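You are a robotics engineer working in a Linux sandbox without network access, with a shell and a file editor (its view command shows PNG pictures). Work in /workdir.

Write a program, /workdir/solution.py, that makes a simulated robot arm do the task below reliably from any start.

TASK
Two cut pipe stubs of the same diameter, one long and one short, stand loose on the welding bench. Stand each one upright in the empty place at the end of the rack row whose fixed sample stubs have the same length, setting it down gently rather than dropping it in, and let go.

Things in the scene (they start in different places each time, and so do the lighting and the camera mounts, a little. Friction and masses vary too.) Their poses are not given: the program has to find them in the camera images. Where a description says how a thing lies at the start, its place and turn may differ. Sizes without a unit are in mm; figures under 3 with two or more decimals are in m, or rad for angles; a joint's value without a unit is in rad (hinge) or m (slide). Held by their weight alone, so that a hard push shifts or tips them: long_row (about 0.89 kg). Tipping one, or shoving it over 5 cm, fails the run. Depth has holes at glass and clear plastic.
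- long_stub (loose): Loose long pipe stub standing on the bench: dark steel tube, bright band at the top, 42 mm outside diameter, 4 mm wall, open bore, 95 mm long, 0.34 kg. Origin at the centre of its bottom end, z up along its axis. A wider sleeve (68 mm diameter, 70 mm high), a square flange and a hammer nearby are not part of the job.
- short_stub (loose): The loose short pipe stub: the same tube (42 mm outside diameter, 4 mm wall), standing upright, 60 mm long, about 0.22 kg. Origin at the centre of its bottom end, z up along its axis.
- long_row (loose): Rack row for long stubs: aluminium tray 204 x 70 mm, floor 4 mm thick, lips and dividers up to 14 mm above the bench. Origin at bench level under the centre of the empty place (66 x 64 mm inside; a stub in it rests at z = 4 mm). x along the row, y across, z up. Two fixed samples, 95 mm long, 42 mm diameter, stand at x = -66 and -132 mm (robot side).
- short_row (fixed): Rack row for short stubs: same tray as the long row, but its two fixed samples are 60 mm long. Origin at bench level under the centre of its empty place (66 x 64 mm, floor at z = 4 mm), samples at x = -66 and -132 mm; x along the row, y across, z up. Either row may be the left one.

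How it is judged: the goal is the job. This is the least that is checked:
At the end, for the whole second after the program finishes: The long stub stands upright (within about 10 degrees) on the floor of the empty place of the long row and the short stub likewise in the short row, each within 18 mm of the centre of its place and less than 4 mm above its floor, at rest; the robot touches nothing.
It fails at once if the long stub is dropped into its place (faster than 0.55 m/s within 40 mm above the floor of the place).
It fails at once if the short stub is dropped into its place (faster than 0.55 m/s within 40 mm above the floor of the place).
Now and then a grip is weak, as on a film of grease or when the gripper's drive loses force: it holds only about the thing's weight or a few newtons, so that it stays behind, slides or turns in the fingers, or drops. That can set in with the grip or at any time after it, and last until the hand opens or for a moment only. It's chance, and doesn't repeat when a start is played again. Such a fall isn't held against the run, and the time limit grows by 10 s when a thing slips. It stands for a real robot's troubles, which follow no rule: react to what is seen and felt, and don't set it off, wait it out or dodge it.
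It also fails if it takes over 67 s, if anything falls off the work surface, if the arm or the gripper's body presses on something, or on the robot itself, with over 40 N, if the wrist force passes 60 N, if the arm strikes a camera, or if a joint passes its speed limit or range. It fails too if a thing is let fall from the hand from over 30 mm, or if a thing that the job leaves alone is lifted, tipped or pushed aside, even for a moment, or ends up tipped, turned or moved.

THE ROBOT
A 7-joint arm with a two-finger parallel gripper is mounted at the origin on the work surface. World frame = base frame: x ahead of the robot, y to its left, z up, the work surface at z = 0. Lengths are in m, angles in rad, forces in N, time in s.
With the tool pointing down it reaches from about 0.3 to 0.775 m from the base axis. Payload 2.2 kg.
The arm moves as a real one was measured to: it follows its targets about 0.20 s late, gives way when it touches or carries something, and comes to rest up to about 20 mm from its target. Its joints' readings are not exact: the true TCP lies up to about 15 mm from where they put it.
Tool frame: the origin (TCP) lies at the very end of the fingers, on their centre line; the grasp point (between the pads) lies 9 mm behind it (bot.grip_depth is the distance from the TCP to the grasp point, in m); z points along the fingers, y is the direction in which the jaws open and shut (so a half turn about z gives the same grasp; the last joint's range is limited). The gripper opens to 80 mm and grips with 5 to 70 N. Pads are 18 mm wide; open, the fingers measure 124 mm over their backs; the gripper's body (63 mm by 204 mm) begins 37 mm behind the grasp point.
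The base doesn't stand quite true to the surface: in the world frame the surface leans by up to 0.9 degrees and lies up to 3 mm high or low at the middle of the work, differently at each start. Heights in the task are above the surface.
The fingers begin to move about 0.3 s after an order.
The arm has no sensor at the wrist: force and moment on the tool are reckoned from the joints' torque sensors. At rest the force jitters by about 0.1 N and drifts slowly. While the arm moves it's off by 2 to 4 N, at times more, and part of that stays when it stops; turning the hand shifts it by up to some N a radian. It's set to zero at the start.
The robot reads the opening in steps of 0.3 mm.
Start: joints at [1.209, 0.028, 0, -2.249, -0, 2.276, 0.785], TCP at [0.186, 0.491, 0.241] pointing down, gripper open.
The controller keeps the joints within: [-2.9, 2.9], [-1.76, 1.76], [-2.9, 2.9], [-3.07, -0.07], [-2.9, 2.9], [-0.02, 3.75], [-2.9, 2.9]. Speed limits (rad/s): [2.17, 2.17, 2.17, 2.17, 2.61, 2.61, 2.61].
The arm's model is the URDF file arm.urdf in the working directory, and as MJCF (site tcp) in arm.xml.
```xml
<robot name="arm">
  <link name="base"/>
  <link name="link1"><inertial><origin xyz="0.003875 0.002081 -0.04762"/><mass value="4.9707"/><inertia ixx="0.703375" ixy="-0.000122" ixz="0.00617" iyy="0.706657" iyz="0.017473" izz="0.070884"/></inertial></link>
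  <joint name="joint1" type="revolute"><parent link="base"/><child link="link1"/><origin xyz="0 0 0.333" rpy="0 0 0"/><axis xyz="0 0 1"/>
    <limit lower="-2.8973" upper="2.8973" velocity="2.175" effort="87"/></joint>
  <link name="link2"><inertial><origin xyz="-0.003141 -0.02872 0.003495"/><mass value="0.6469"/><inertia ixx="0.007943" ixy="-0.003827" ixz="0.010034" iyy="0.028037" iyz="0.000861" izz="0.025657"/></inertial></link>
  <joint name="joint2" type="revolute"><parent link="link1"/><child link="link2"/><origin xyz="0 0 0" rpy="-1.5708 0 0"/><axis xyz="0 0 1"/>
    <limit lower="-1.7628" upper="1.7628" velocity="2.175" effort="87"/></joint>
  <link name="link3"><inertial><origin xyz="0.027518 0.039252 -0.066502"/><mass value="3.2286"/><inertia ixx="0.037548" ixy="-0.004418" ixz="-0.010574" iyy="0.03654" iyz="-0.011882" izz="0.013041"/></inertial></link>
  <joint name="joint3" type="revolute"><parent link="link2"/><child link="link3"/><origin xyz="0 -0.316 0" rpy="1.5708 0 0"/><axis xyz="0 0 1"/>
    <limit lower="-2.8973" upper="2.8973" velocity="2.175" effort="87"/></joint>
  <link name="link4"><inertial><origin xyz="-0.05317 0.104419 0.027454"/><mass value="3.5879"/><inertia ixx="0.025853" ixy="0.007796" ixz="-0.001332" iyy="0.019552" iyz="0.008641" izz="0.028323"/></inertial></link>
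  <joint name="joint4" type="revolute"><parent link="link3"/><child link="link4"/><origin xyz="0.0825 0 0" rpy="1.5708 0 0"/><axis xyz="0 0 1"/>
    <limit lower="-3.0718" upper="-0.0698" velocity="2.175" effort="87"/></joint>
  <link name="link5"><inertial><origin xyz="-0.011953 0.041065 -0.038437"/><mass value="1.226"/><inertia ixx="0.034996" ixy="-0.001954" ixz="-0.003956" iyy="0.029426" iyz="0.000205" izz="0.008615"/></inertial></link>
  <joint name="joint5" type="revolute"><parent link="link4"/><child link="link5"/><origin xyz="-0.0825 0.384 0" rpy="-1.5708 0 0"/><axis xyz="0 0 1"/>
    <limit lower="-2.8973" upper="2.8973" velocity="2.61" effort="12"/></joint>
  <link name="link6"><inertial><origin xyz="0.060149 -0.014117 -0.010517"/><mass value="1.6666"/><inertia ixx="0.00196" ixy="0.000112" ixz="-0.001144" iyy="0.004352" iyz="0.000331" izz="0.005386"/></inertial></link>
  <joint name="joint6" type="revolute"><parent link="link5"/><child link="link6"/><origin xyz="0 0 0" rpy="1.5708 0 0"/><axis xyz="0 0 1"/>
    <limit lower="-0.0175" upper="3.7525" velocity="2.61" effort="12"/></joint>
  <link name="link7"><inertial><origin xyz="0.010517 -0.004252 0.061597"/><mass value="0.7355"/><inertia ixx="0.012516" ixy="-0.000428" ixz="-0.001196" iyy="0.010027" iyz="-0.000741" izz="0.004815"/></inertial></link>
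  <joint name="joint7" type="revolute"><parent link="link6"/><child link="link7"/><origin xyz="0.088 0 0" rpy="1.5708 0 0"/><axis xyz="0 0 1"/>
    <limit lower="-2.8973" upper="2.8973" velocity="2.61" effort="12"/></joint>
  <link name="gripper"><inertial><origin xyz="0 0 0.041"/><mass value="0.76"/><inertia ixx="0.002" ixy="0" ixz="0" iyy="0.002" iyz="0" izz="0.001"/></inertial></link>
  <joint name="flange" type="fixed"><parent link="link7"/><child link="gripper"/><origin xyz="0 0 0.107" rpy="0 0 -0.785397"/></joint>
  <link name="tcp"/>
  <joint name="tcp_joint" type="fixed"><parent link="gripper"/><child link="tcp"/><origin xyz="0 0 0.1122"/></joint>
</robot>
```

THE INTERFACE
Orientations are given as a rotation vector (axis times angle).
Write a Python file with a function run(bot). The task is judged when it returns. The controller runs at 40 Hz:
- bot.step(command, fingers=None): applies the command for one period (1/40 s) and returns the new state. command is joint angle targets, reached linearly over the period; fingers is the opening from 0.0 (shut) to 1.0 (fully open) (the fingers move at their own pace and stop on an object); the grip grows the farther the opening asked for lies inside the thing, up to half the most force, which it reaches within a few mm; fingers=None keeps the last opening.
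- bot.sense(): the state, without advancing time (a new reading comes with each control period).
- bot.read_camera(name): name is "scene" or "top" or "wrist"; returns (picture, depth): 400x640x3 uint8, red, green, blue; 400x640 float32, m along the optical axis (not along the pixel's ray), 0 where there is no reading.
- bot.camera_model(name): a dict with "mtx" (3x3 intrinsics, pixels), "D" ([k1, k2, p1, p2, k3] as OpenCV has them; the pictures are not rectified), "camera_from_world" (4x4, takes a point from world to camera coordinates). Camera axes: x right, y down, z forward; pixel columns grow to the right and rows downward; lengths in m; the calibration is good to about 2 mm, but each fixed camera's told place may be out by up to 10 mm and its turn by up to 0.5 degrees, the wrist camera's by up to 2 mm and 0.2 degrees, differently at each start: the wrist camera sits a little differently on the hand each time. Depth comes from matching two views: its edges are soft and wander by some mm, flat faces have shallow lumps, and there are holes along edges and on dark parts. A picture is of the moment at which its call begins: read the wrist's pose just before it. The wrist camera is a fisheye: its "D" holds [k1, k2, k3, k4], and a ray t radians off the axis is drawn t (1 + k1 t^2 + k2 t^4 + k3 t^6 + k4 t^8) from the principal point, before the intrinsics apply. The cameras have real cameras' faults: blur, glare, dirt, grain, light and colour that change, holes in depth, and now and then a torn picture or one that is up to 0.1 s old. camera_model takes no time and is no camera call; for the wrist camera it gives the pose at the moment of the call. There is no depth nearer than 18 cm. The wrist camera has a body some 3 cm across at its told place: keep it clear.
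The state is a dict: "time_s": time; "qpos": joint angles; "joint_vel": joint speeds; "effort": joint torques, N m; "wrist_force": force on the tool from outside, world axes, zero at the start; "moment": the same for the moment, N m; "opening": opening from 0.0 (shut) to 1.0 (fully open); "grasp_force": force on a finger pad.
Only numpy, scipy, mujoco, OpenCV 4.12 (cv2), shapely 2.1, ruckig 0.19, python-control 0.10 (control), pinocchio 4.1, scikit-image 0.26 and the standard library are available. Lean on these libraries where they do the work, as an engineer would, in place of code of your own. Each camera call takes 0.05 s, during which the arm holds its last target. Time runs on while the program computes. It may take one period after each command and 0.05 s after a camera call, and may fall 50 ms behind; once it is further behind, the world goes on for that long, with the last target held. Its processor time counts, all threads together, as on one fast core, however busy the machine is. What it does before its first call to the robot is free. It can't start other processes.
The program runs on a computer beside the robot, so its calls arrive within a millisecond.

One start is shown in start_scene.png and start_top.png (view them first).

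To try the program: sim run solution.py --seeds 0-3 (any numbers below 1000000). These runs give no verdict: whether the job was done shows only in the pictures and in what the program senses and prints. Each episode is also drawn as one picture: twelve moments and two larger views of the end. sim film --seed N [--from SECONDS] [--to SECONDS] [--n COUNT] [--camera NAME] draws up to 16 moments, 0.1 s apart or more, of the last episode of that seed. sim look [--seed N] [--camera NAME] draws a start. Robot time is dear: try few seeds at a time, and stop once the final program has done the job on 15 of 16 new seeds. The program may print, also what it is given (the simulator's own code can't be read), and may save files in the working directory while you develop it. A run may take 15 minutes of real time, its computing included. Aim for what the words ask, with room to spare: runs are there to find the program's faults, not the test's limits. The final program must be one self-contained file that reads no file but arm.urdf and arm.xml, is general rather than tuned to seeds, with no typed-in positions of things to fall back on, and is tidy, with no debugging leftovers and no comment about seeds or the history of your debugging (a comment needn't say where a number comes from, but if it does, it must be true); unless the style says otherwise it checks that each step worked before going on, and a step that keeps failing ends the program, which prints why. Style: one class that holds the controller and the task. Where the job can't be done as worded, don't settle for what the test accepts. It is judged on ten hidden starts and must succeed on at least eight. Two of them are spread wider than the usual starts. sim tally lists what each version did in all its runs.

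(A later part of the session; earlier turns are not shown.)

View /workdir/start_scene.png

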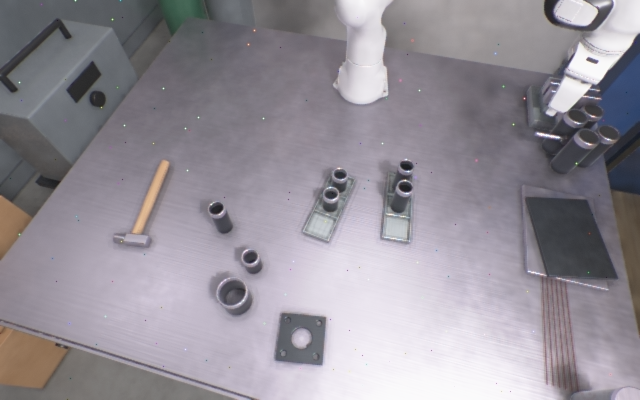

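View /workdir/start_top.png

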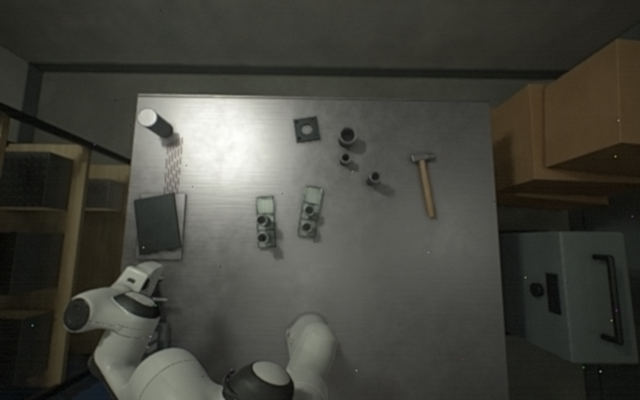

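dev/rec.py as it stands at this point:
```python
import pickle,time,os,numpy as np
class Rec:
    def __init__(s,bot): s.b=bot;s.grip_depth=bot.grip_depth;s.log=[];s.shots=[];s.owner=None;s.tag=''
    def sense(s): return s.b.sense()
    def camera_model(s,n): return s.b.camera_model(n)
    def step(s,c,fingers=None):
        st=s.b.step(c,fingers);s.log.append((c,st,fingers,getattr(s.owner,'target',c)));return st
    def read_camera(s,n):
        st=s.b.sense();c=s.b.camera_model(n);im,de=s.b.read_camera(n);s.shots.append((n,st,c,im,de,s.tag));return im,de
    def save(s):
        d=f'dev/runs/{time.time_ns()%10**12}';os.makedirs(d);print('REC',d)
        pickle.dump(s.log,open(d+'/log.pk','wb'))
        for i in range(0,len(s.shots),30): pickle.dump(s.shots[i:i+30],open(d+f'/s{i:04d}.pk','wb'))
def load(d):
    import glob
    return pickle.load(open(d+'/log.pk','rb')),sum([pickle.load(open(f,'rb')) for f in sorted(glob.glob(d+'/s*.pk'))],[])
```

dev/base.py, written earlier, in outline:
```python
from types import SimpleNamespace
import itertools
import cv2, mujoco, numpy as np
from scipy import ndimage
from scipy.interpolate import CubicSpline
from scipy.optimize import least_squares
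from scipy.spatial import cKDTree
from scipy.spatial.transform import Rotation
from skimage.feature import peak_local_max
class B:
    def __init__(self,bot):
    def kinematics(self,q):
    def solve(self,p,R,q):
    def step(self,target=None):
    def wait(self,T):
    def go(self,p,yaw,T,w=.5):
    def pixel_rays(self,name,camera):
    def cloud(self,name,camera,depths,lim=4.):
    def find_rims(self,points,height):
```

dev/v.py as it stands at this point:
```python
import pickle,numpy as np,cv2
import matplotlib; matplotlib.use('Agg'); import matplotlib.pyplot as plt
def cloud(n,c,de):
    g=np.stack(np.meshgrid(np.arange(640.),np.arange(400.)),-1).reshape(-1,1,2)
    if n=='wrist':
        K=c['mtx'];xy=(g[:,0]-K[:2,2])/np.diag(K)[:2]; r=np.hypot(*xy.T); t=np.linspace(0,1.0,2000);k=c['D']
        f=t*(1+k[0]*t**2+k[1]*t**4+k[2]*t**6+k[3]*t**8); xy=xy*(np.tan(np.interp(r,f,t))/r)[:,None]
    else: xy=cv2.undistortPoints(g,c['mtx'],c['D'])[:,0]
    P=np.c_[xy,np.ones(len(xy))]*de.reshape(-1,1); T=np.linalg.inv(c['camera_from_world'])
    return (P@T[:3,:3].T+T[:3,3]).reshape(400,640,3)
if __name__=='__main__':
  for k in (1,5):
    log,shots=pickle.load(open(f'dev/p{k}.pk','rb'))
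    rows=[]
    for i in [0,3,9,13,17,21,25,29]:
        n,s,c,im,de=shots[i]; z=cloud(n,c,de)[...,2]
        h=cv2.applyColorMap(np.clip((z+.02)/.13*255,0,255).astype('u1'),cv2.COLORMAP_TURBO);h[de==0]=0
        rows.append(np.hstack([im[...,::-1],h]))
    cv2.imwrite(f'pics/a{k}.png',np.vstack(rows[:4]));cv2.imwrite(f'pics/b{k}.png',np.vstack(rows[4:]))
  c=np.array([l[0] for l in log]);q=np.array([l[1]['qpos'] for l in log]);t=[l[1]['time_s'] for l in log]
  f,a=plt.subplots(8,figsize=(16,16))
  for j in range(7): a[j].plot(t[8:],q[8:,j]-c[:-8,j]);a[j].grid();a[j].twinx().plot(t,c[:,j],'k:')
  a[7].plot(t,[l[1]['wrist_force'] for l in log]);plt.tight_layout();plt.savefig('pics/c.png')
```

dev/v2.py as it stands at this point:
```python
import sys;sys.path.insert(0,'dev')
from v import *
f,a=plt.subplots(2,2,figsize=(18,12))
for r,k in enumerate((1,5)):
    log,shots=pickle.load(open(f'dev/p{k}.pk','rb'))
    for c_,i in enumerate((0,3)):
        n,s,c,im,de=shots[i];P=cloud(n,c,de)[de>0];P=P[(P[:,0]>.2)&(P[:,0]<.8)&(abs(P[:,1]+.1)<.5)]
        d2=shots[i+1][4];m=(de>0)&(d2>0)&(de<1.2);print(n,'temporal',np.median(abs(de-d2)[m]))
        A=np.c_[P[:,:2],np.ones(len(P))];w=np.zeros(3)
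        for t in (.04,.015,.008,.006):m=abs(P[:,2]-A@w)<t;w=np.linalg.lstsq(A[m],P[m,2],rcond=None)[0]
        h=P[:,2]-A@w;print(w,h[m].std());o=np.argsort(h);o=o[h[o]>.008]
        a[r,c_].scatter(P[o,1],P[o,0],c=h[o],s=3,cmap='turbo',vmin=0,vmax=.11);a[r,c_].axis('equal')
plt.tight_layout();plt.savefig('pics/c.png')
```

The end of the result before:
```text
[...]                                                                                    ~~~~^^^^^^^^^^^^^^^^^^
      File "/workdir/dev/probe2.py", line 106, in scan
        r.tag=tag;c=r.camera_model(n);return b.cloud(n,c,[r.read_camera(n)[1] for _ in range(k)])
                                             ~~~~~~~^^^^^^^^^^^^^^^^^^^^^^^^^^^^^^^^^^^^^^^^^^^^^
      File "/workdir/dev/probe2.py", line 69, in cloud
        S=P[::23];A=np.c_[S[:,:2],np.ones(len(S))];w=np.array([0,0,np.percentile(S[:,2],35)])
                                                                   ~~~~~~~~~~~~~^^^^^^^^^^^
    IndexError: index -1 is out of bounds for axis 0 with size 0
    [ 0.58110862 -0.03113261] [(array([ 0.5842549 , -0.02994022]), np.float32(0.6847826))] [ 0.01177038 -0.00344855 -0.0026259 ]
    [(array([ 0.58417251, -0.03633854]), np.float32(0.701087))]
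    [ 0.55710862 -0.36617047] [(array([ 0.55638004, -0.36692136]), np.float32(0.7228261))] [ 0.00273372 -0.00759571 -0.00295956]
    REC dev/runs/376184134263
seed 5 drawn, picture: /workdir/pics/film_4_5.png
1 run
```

```bash
cd /workdir; cat > dev/v3.py <<'E'
import sys;sys.path.insert(0,'dev')
from v import *;from rec import load;from base import B
b=B(None)
f,a=plt.subplots(8,figsize=(18,16))
for k,d in enumerate(sys.argv[1:]):
    log,sh=load(d);rows=[];seen=set()
    for n,s,c,im,de,tag in sh:
        if n!='wrist' or tag in seen: continue
        seen.add(tag);z=cloud(n,c,de)[...,2]
        h=cv2.applyColorMap(np.clip((z+.02)/.13*255,0,255).astype('u1'),cv2.COLORMAP_TURBO);h[de==0]=0
        g=(255*(im[...,::-1]/im.max())**.5).astype('u1').copy();cv2.putText(g,f"{tag} {s['time_s']:.1f}",(5,30),0,1,(0,255,255),2)
        rows.append(cv2.resize(np.hstack([g,h]),None,fx=.7,fy=.7,interpolation=cv2.INTER_AREA))
    rows=rows[:12]
    cv2.imwrite(f'pics/a{k}.png',np.vstack([np.hstack(rows[i:i+2]) for i in range(0,12,2)]))
    t=np.array([l[1]['time_s'] for l in log]);P=np.array([b.kinematics(l[1]['qpos'])[0] for l in log]);R=np.array([b.kinematics(l[3])[0] for l in log])
    a[4*k].plot(t,1e3*(P-np.array([np.interp(t-.225,t,r) for r in R.T]).T));a[4*k].set_ylim(-10,10);a[4*k+1].plot(t,P[:,2],t,R[:,2]);a[4*k+2].plot(t,[l[1]['wrist_force'] for l in log]);a[4*k+3].plot(t,[[l[1]['opening']*80,l[1]['grasp_force'],l[2]*80] for l in log])
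for x in a:x.grid()
plt.tight_layout();plt.savefig('pics/c.png')
E
python dev/v3.py dev/runs/338877707529 dev/runs/376184134263
```

View /workdir/pics/a0.png

View /workdir/pics/a1.png

View /workdir/pics/c.png

```text
Traceback (most recent call last):
  File "/workdir/dev/v3.py", line 14, in <module>
    cv2.imwrite(f'pics/a{k}.png',np.vstack([np.hstack(rows[i:i+2]) for i in range(0,12,2)]))
                                 ~~~~~~~~~^^^^^^^^^^^^^^^^^^^^^^^^^^^^^^^^^^^^^^^^^^^^^^^^^
ValueError: all the input array dimensions except for the concatenation axis must match exactly, but along dimension 1, the array at index 0 has size 1792 and the array at index 5 has size 896
```

```text
The path /workdir/pics/a0.png does not exist. Please provide a valid path.
```

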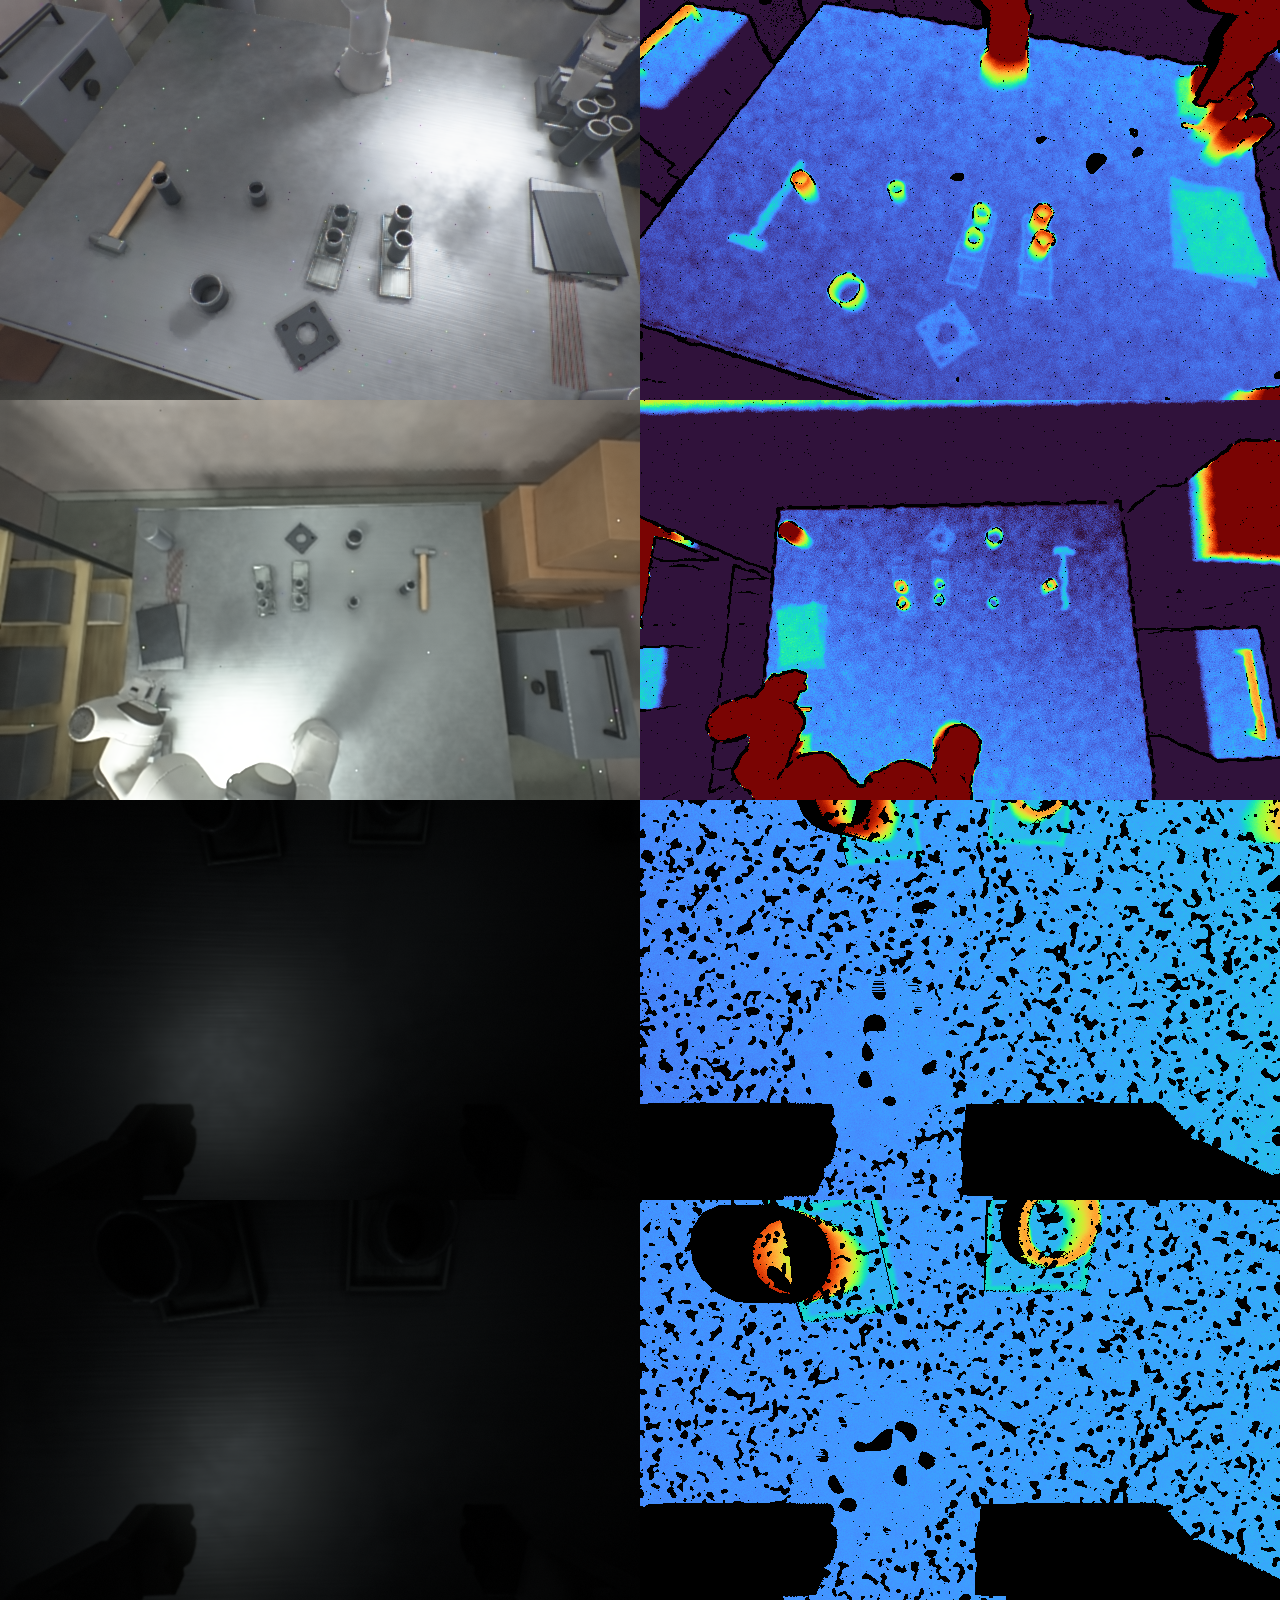

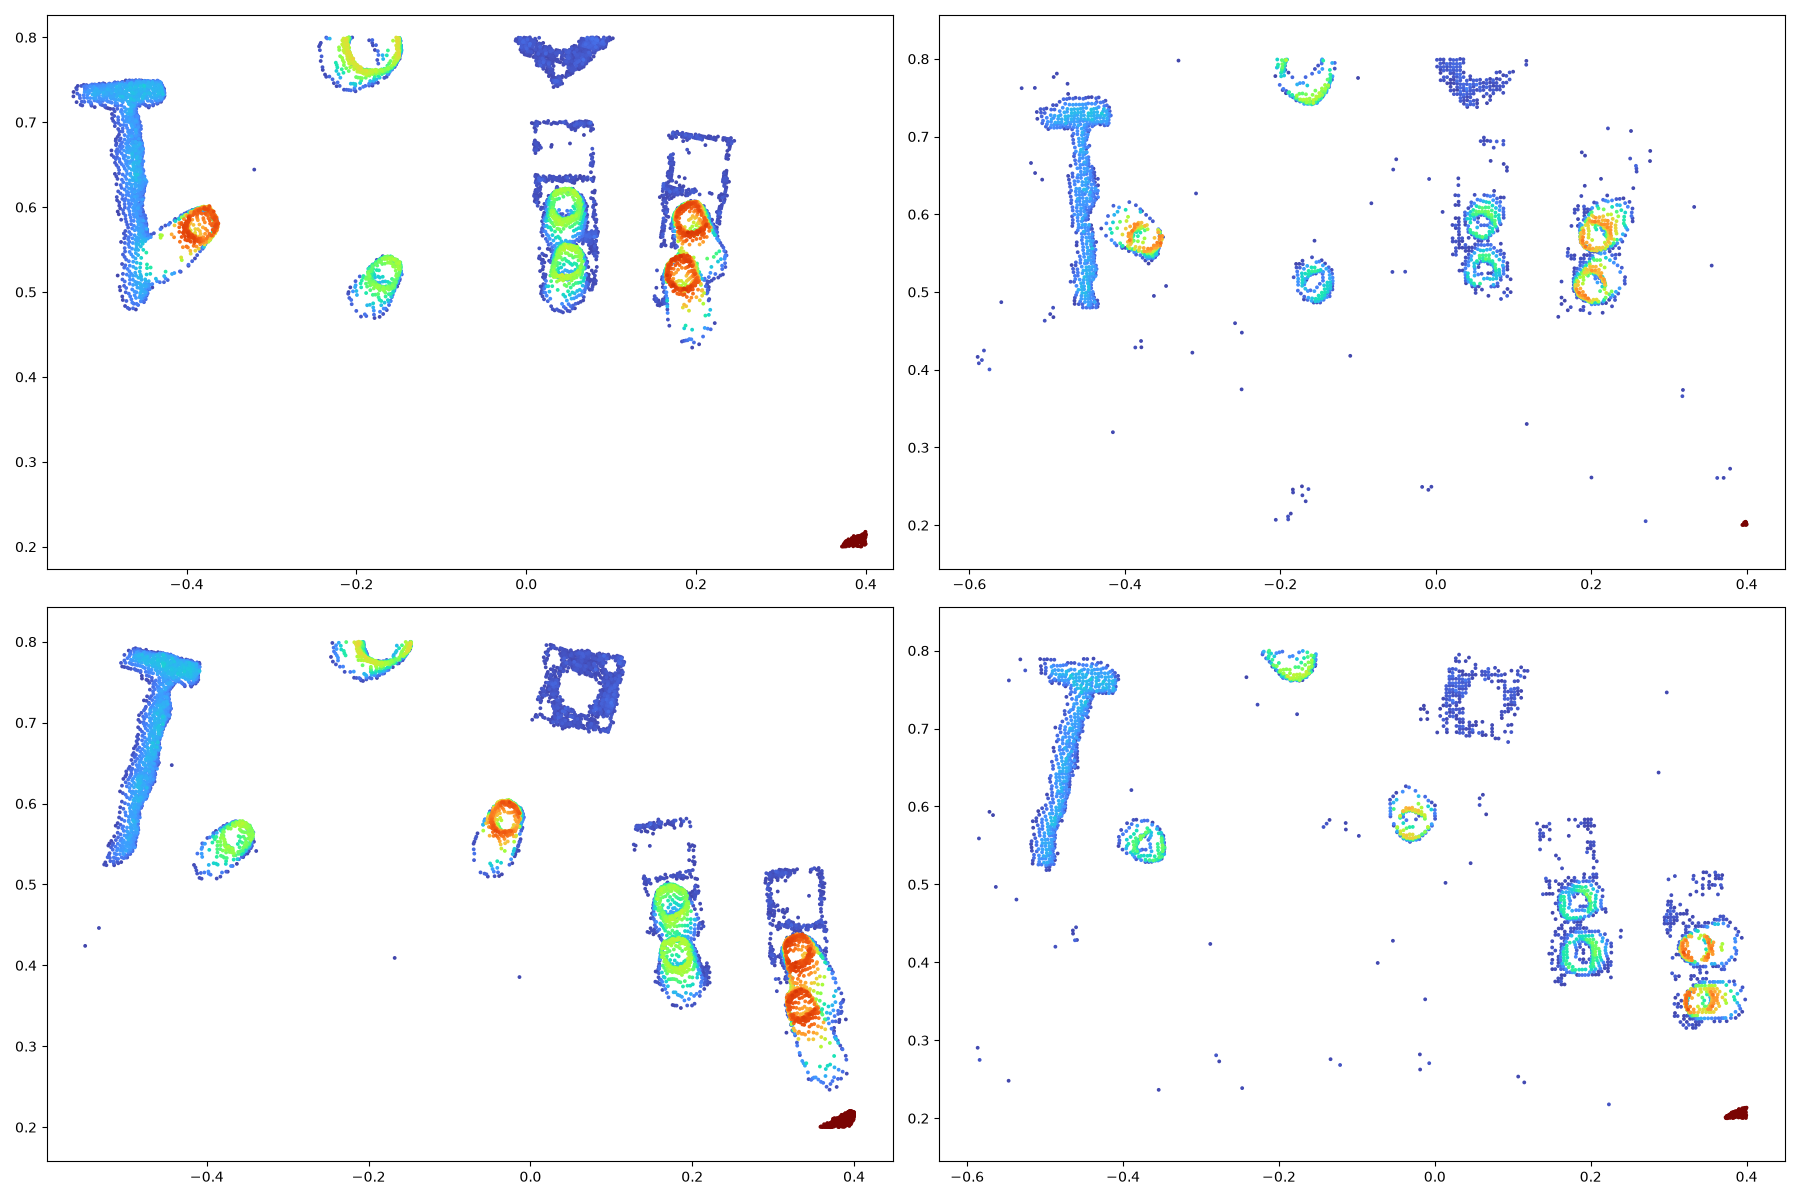

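```bash
cd /workdir; sed -i 's/rows=rows\[:12\]/rows=(rows+[rows[0]*0]*12)[:12]/' dev/v3.py; python dev/v3.py dev/runs/338877707529 dev/runs/376184134263
```

View /workdir/pics/a0.png

View /workdir/pics/a1.png

View /workdir/pics/c.png

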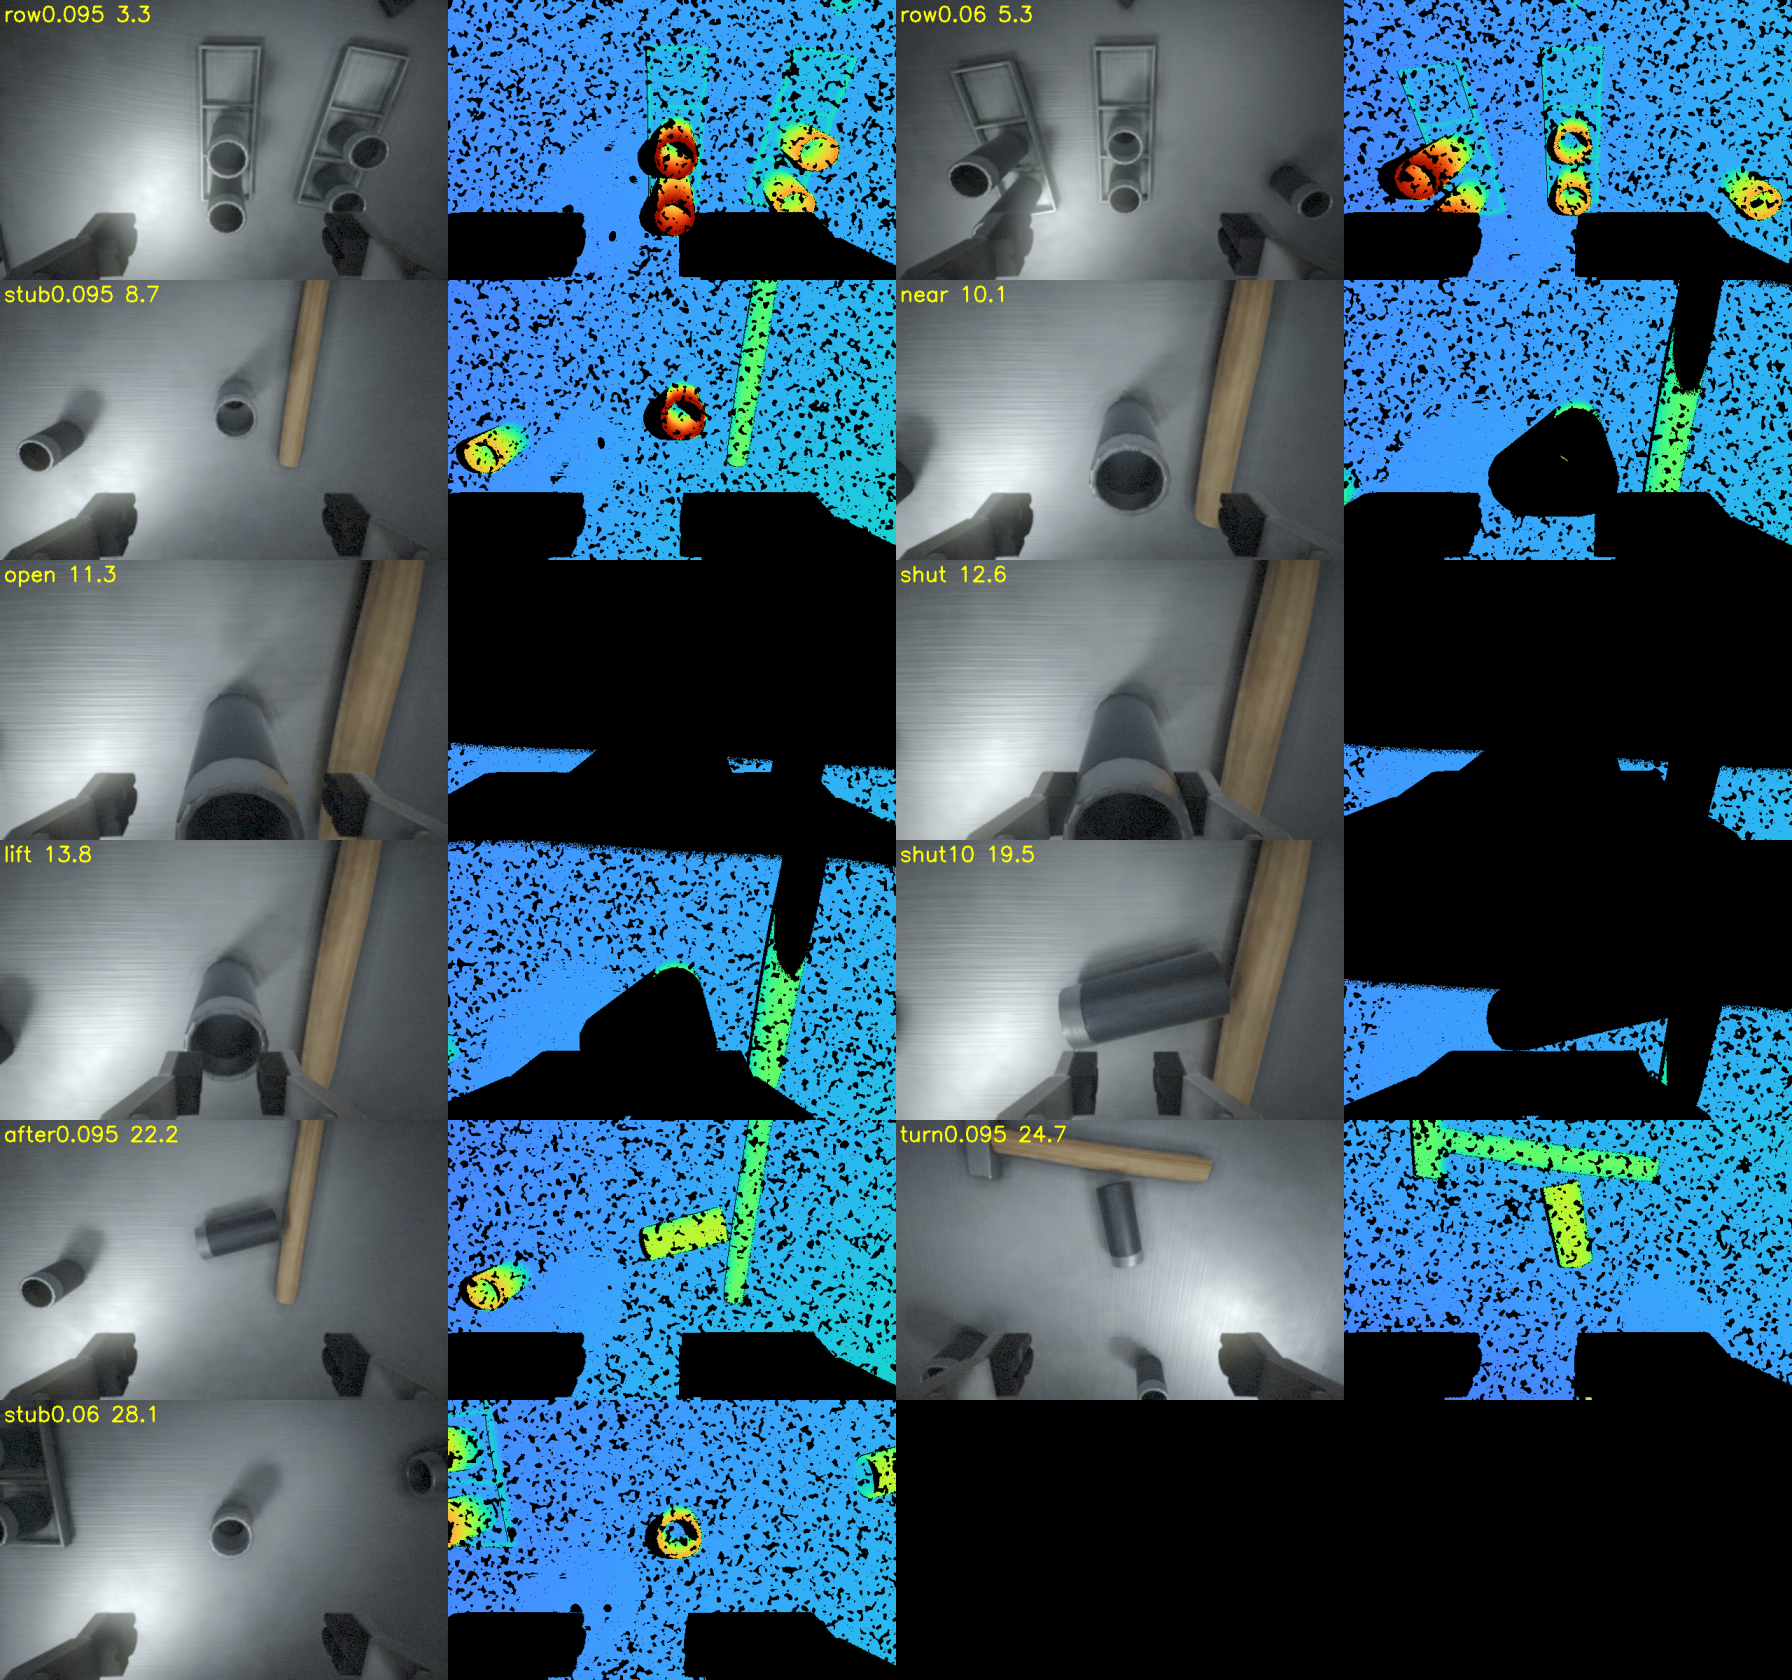

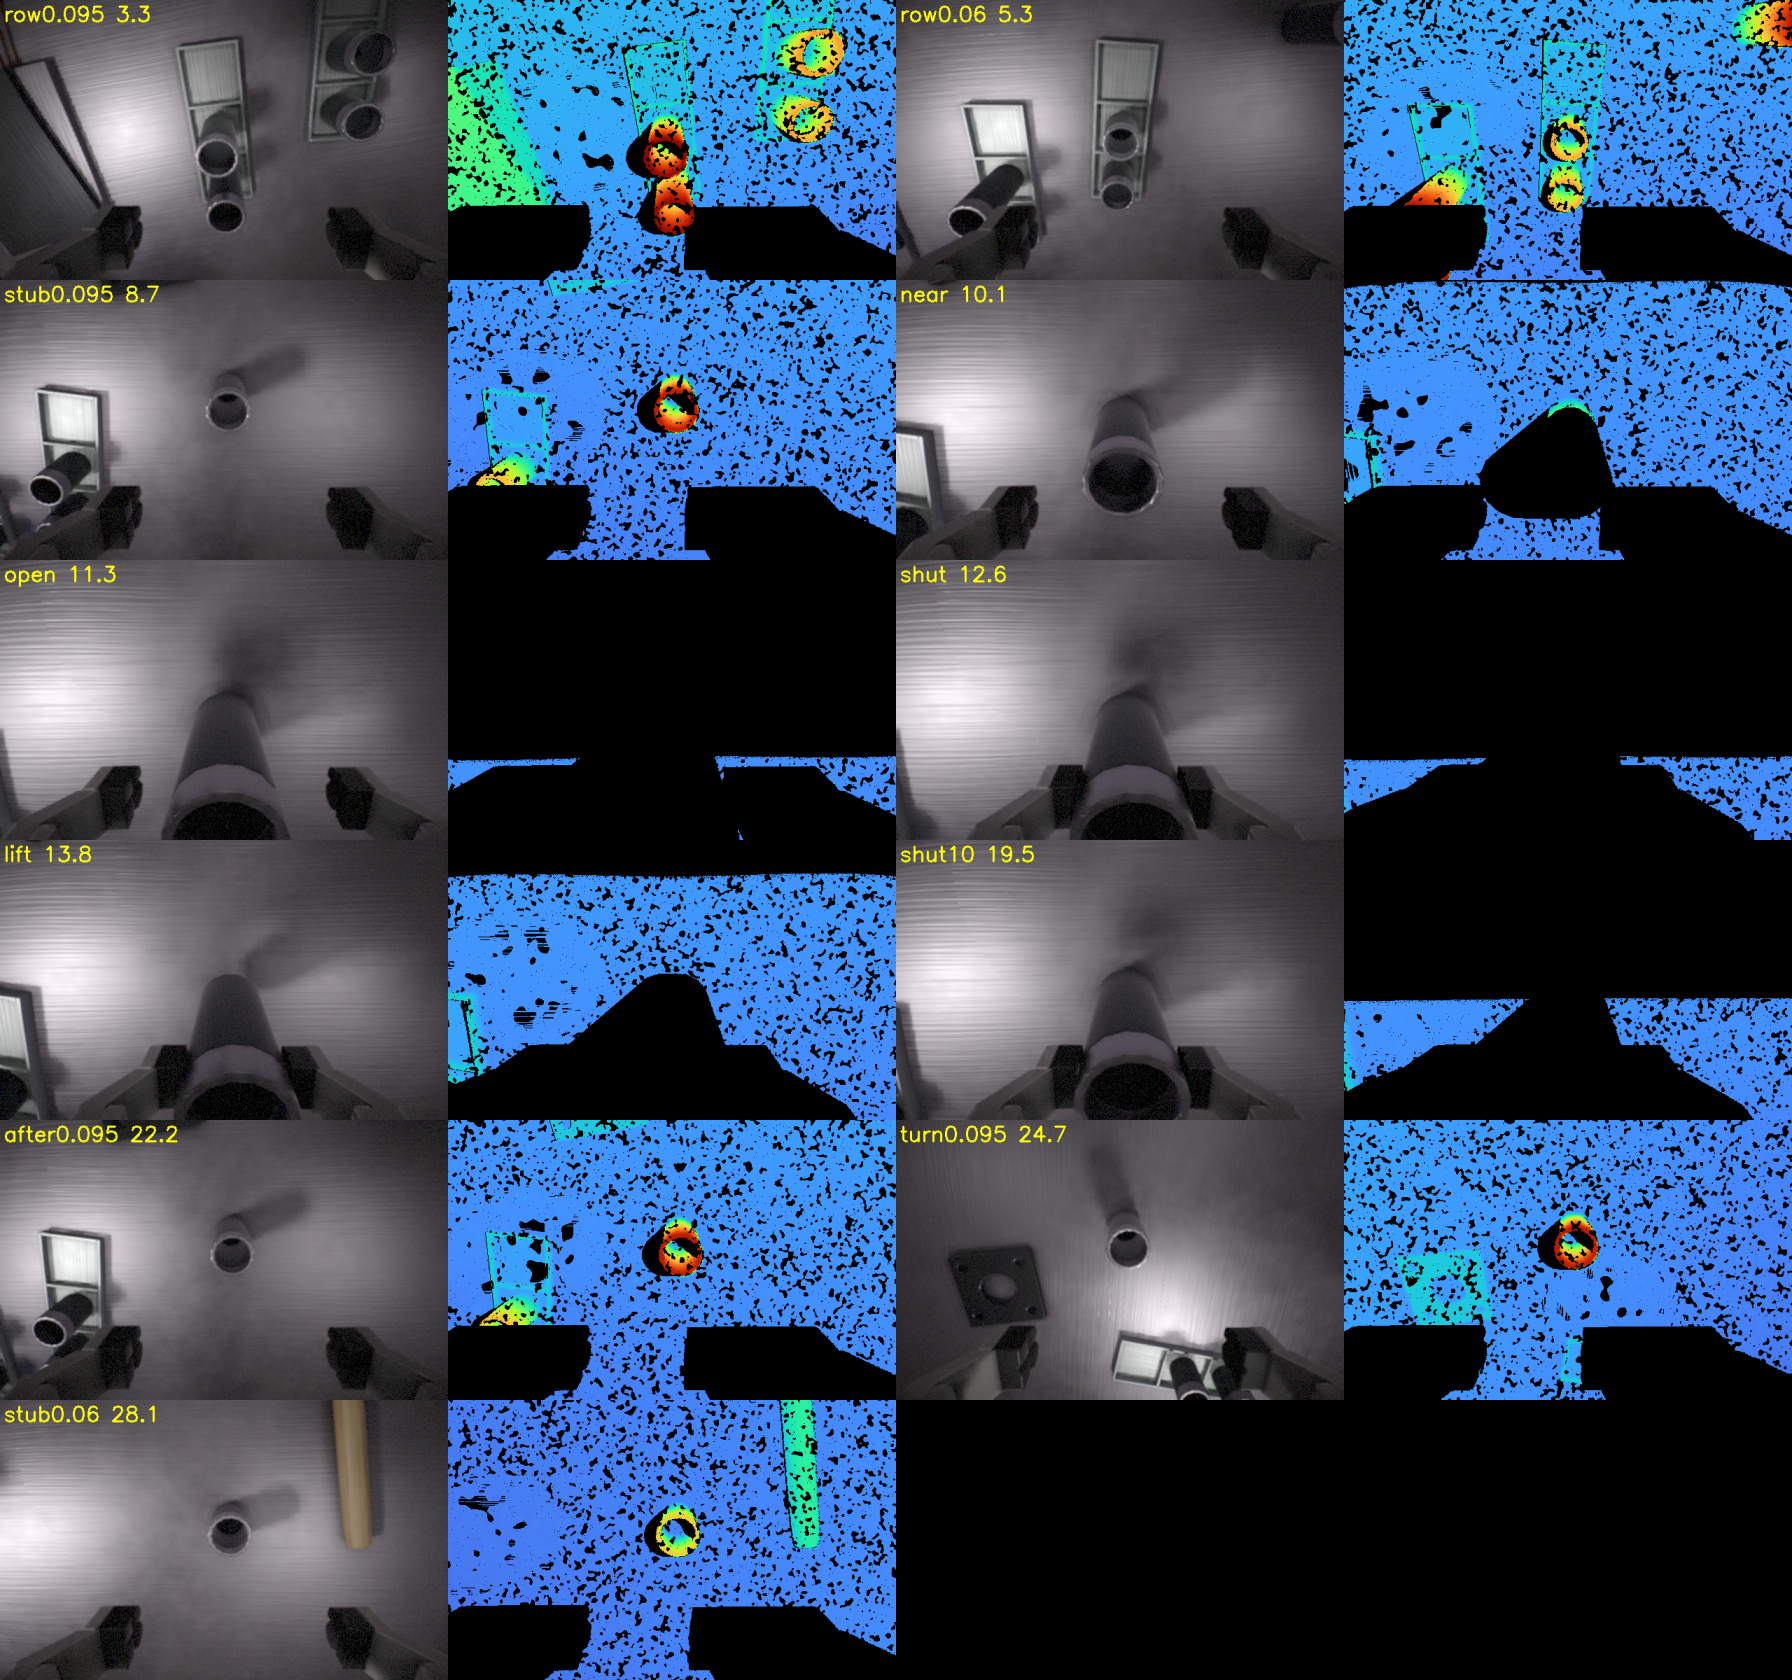

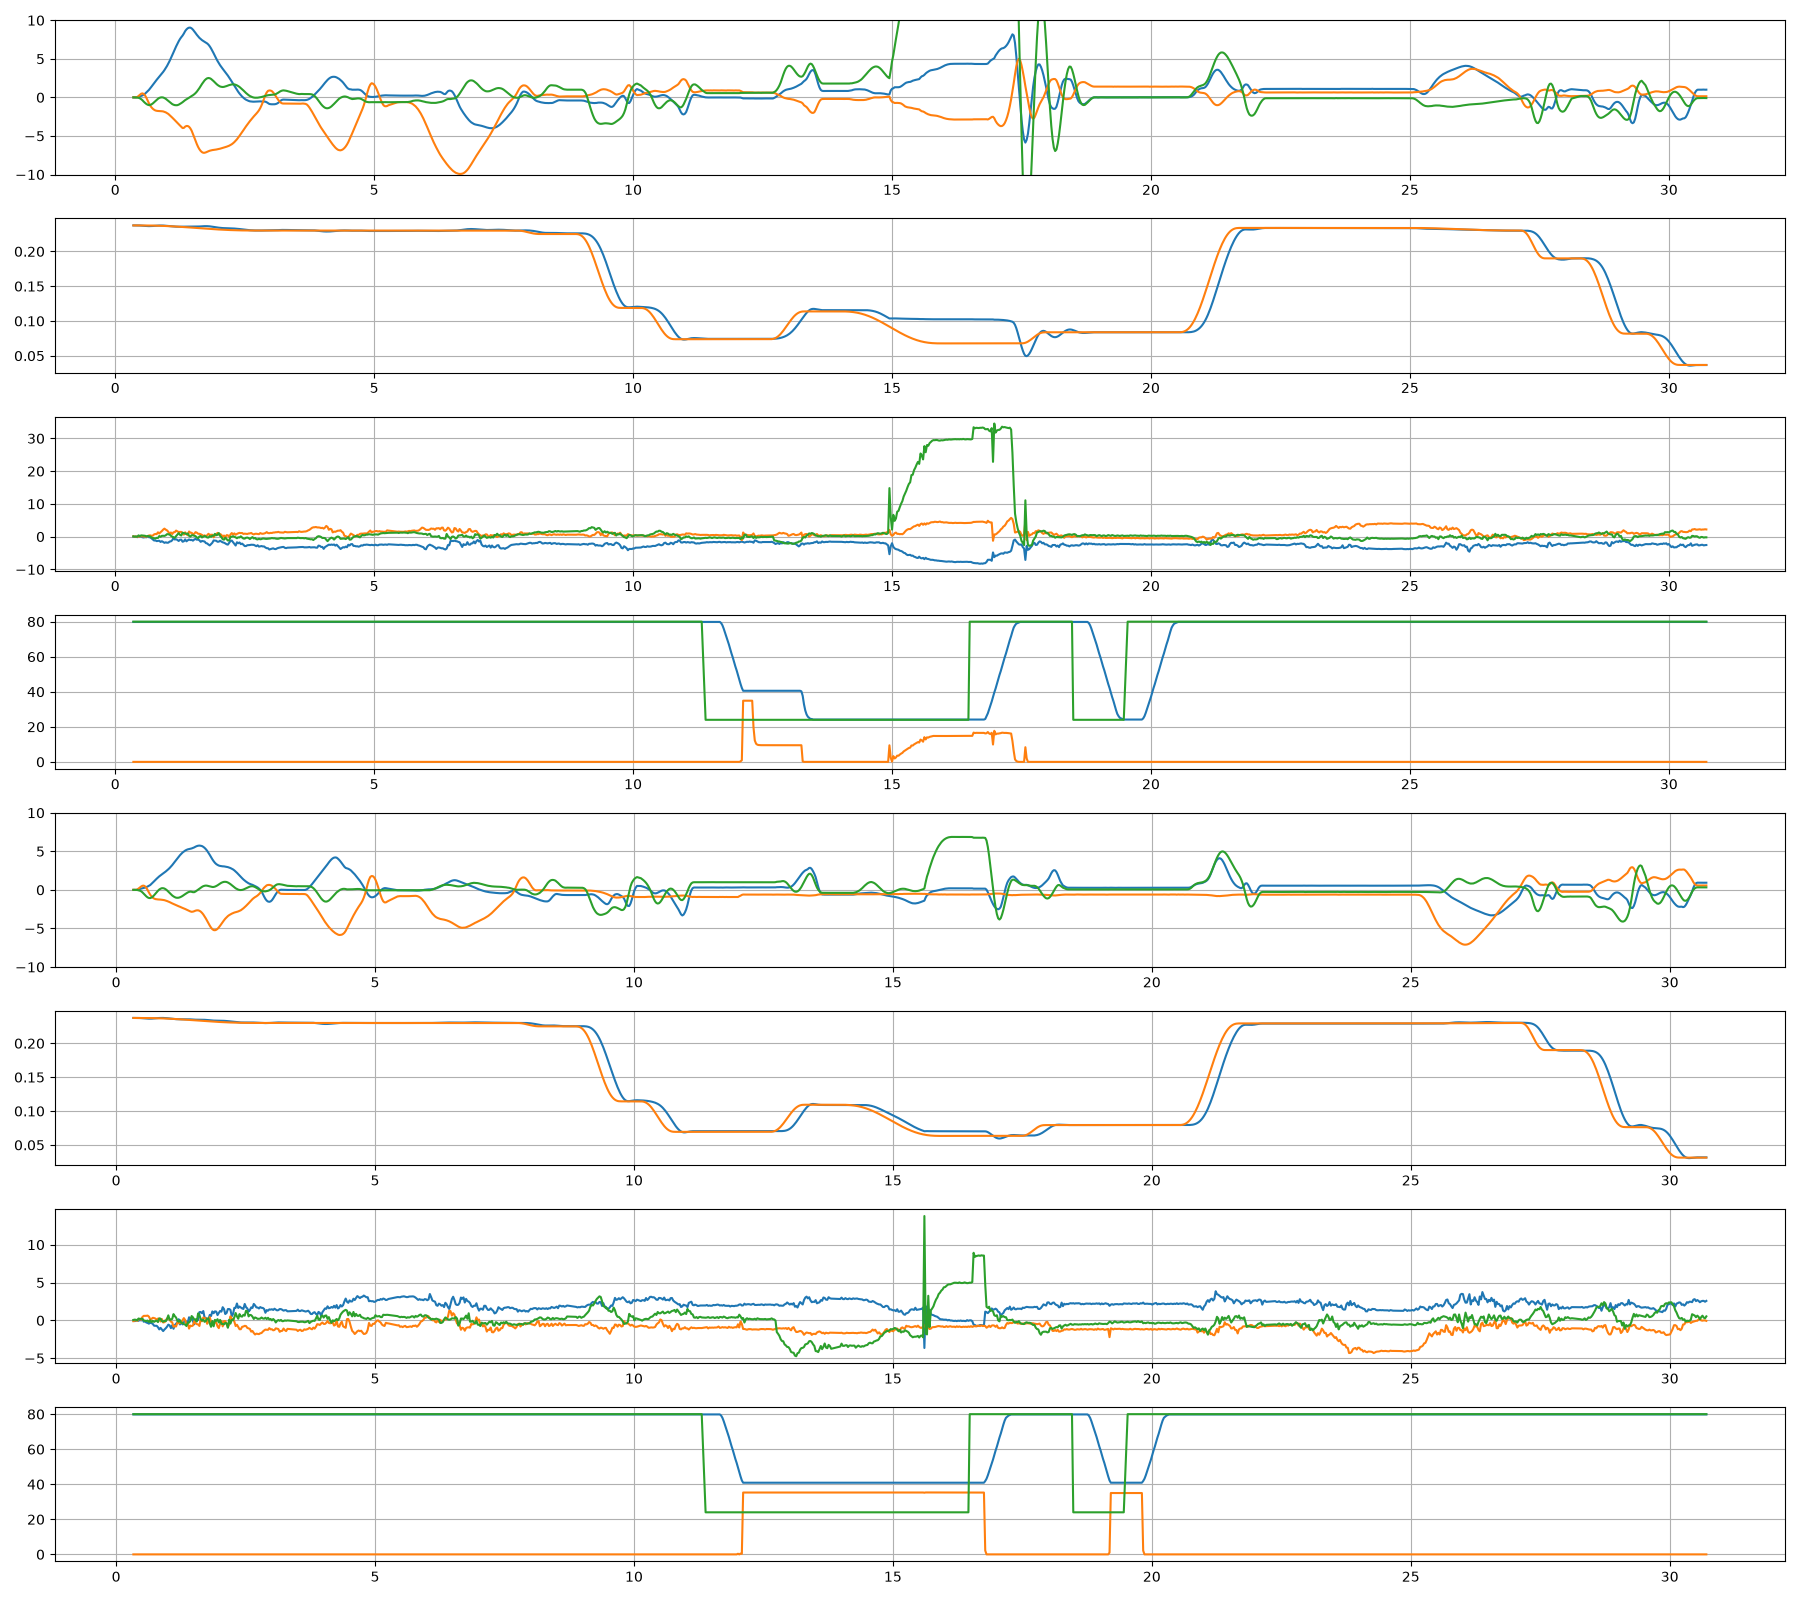

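```bash
cd /workdir; cat > dev/v4.py <<'E'
import sys;sys.path.insert(0,'dev')
from v import *;from rec import load;from base import B
b=B(None)
f,a=plt.subplots(4,4,figsize=(20,17));k=0
for d,tags in (('338877707529',['row0.095','row0.06','stub0.095','after0.095','turn0.095']),('376184134263',['row0.095','row0.06','stub0.06'])):
    log,sh=load('dev/runs/'+d)
    for tag in tags:
        S=[s for s in sh if s[5]==tag];P,w=b.cloud('wrist',S[0][2],[s[4] for s in S]);c=b.kinematics(S[0][1]['qpos'])[0]
        P=P[(abs(P[:,:2]-c[:2])<([.14,.06] if 'row' in tag else [.06,.085])).all(1)];P=P[np.argsort(P[:,2])]
        x=a.flat[2*k];x.scatter(P[:,0],P[:,1],c=np.sqrt(np.maximum(P[:,2],0)),s=2,cmap='turbo');x.axis('equal');x.set_title(tag)
        x=a.flat[2*k+1];m=abs(P[:,1]-c[1])<.025;x.scatter(P[m,0],P[m,2],s=1);x.axis('equal');x.grid();k+=1
plt.tight_layout();plt.savefig('pics/c.png',dpi=90)
E
python dev/v4.py
```

View /workdir/pics/c.png

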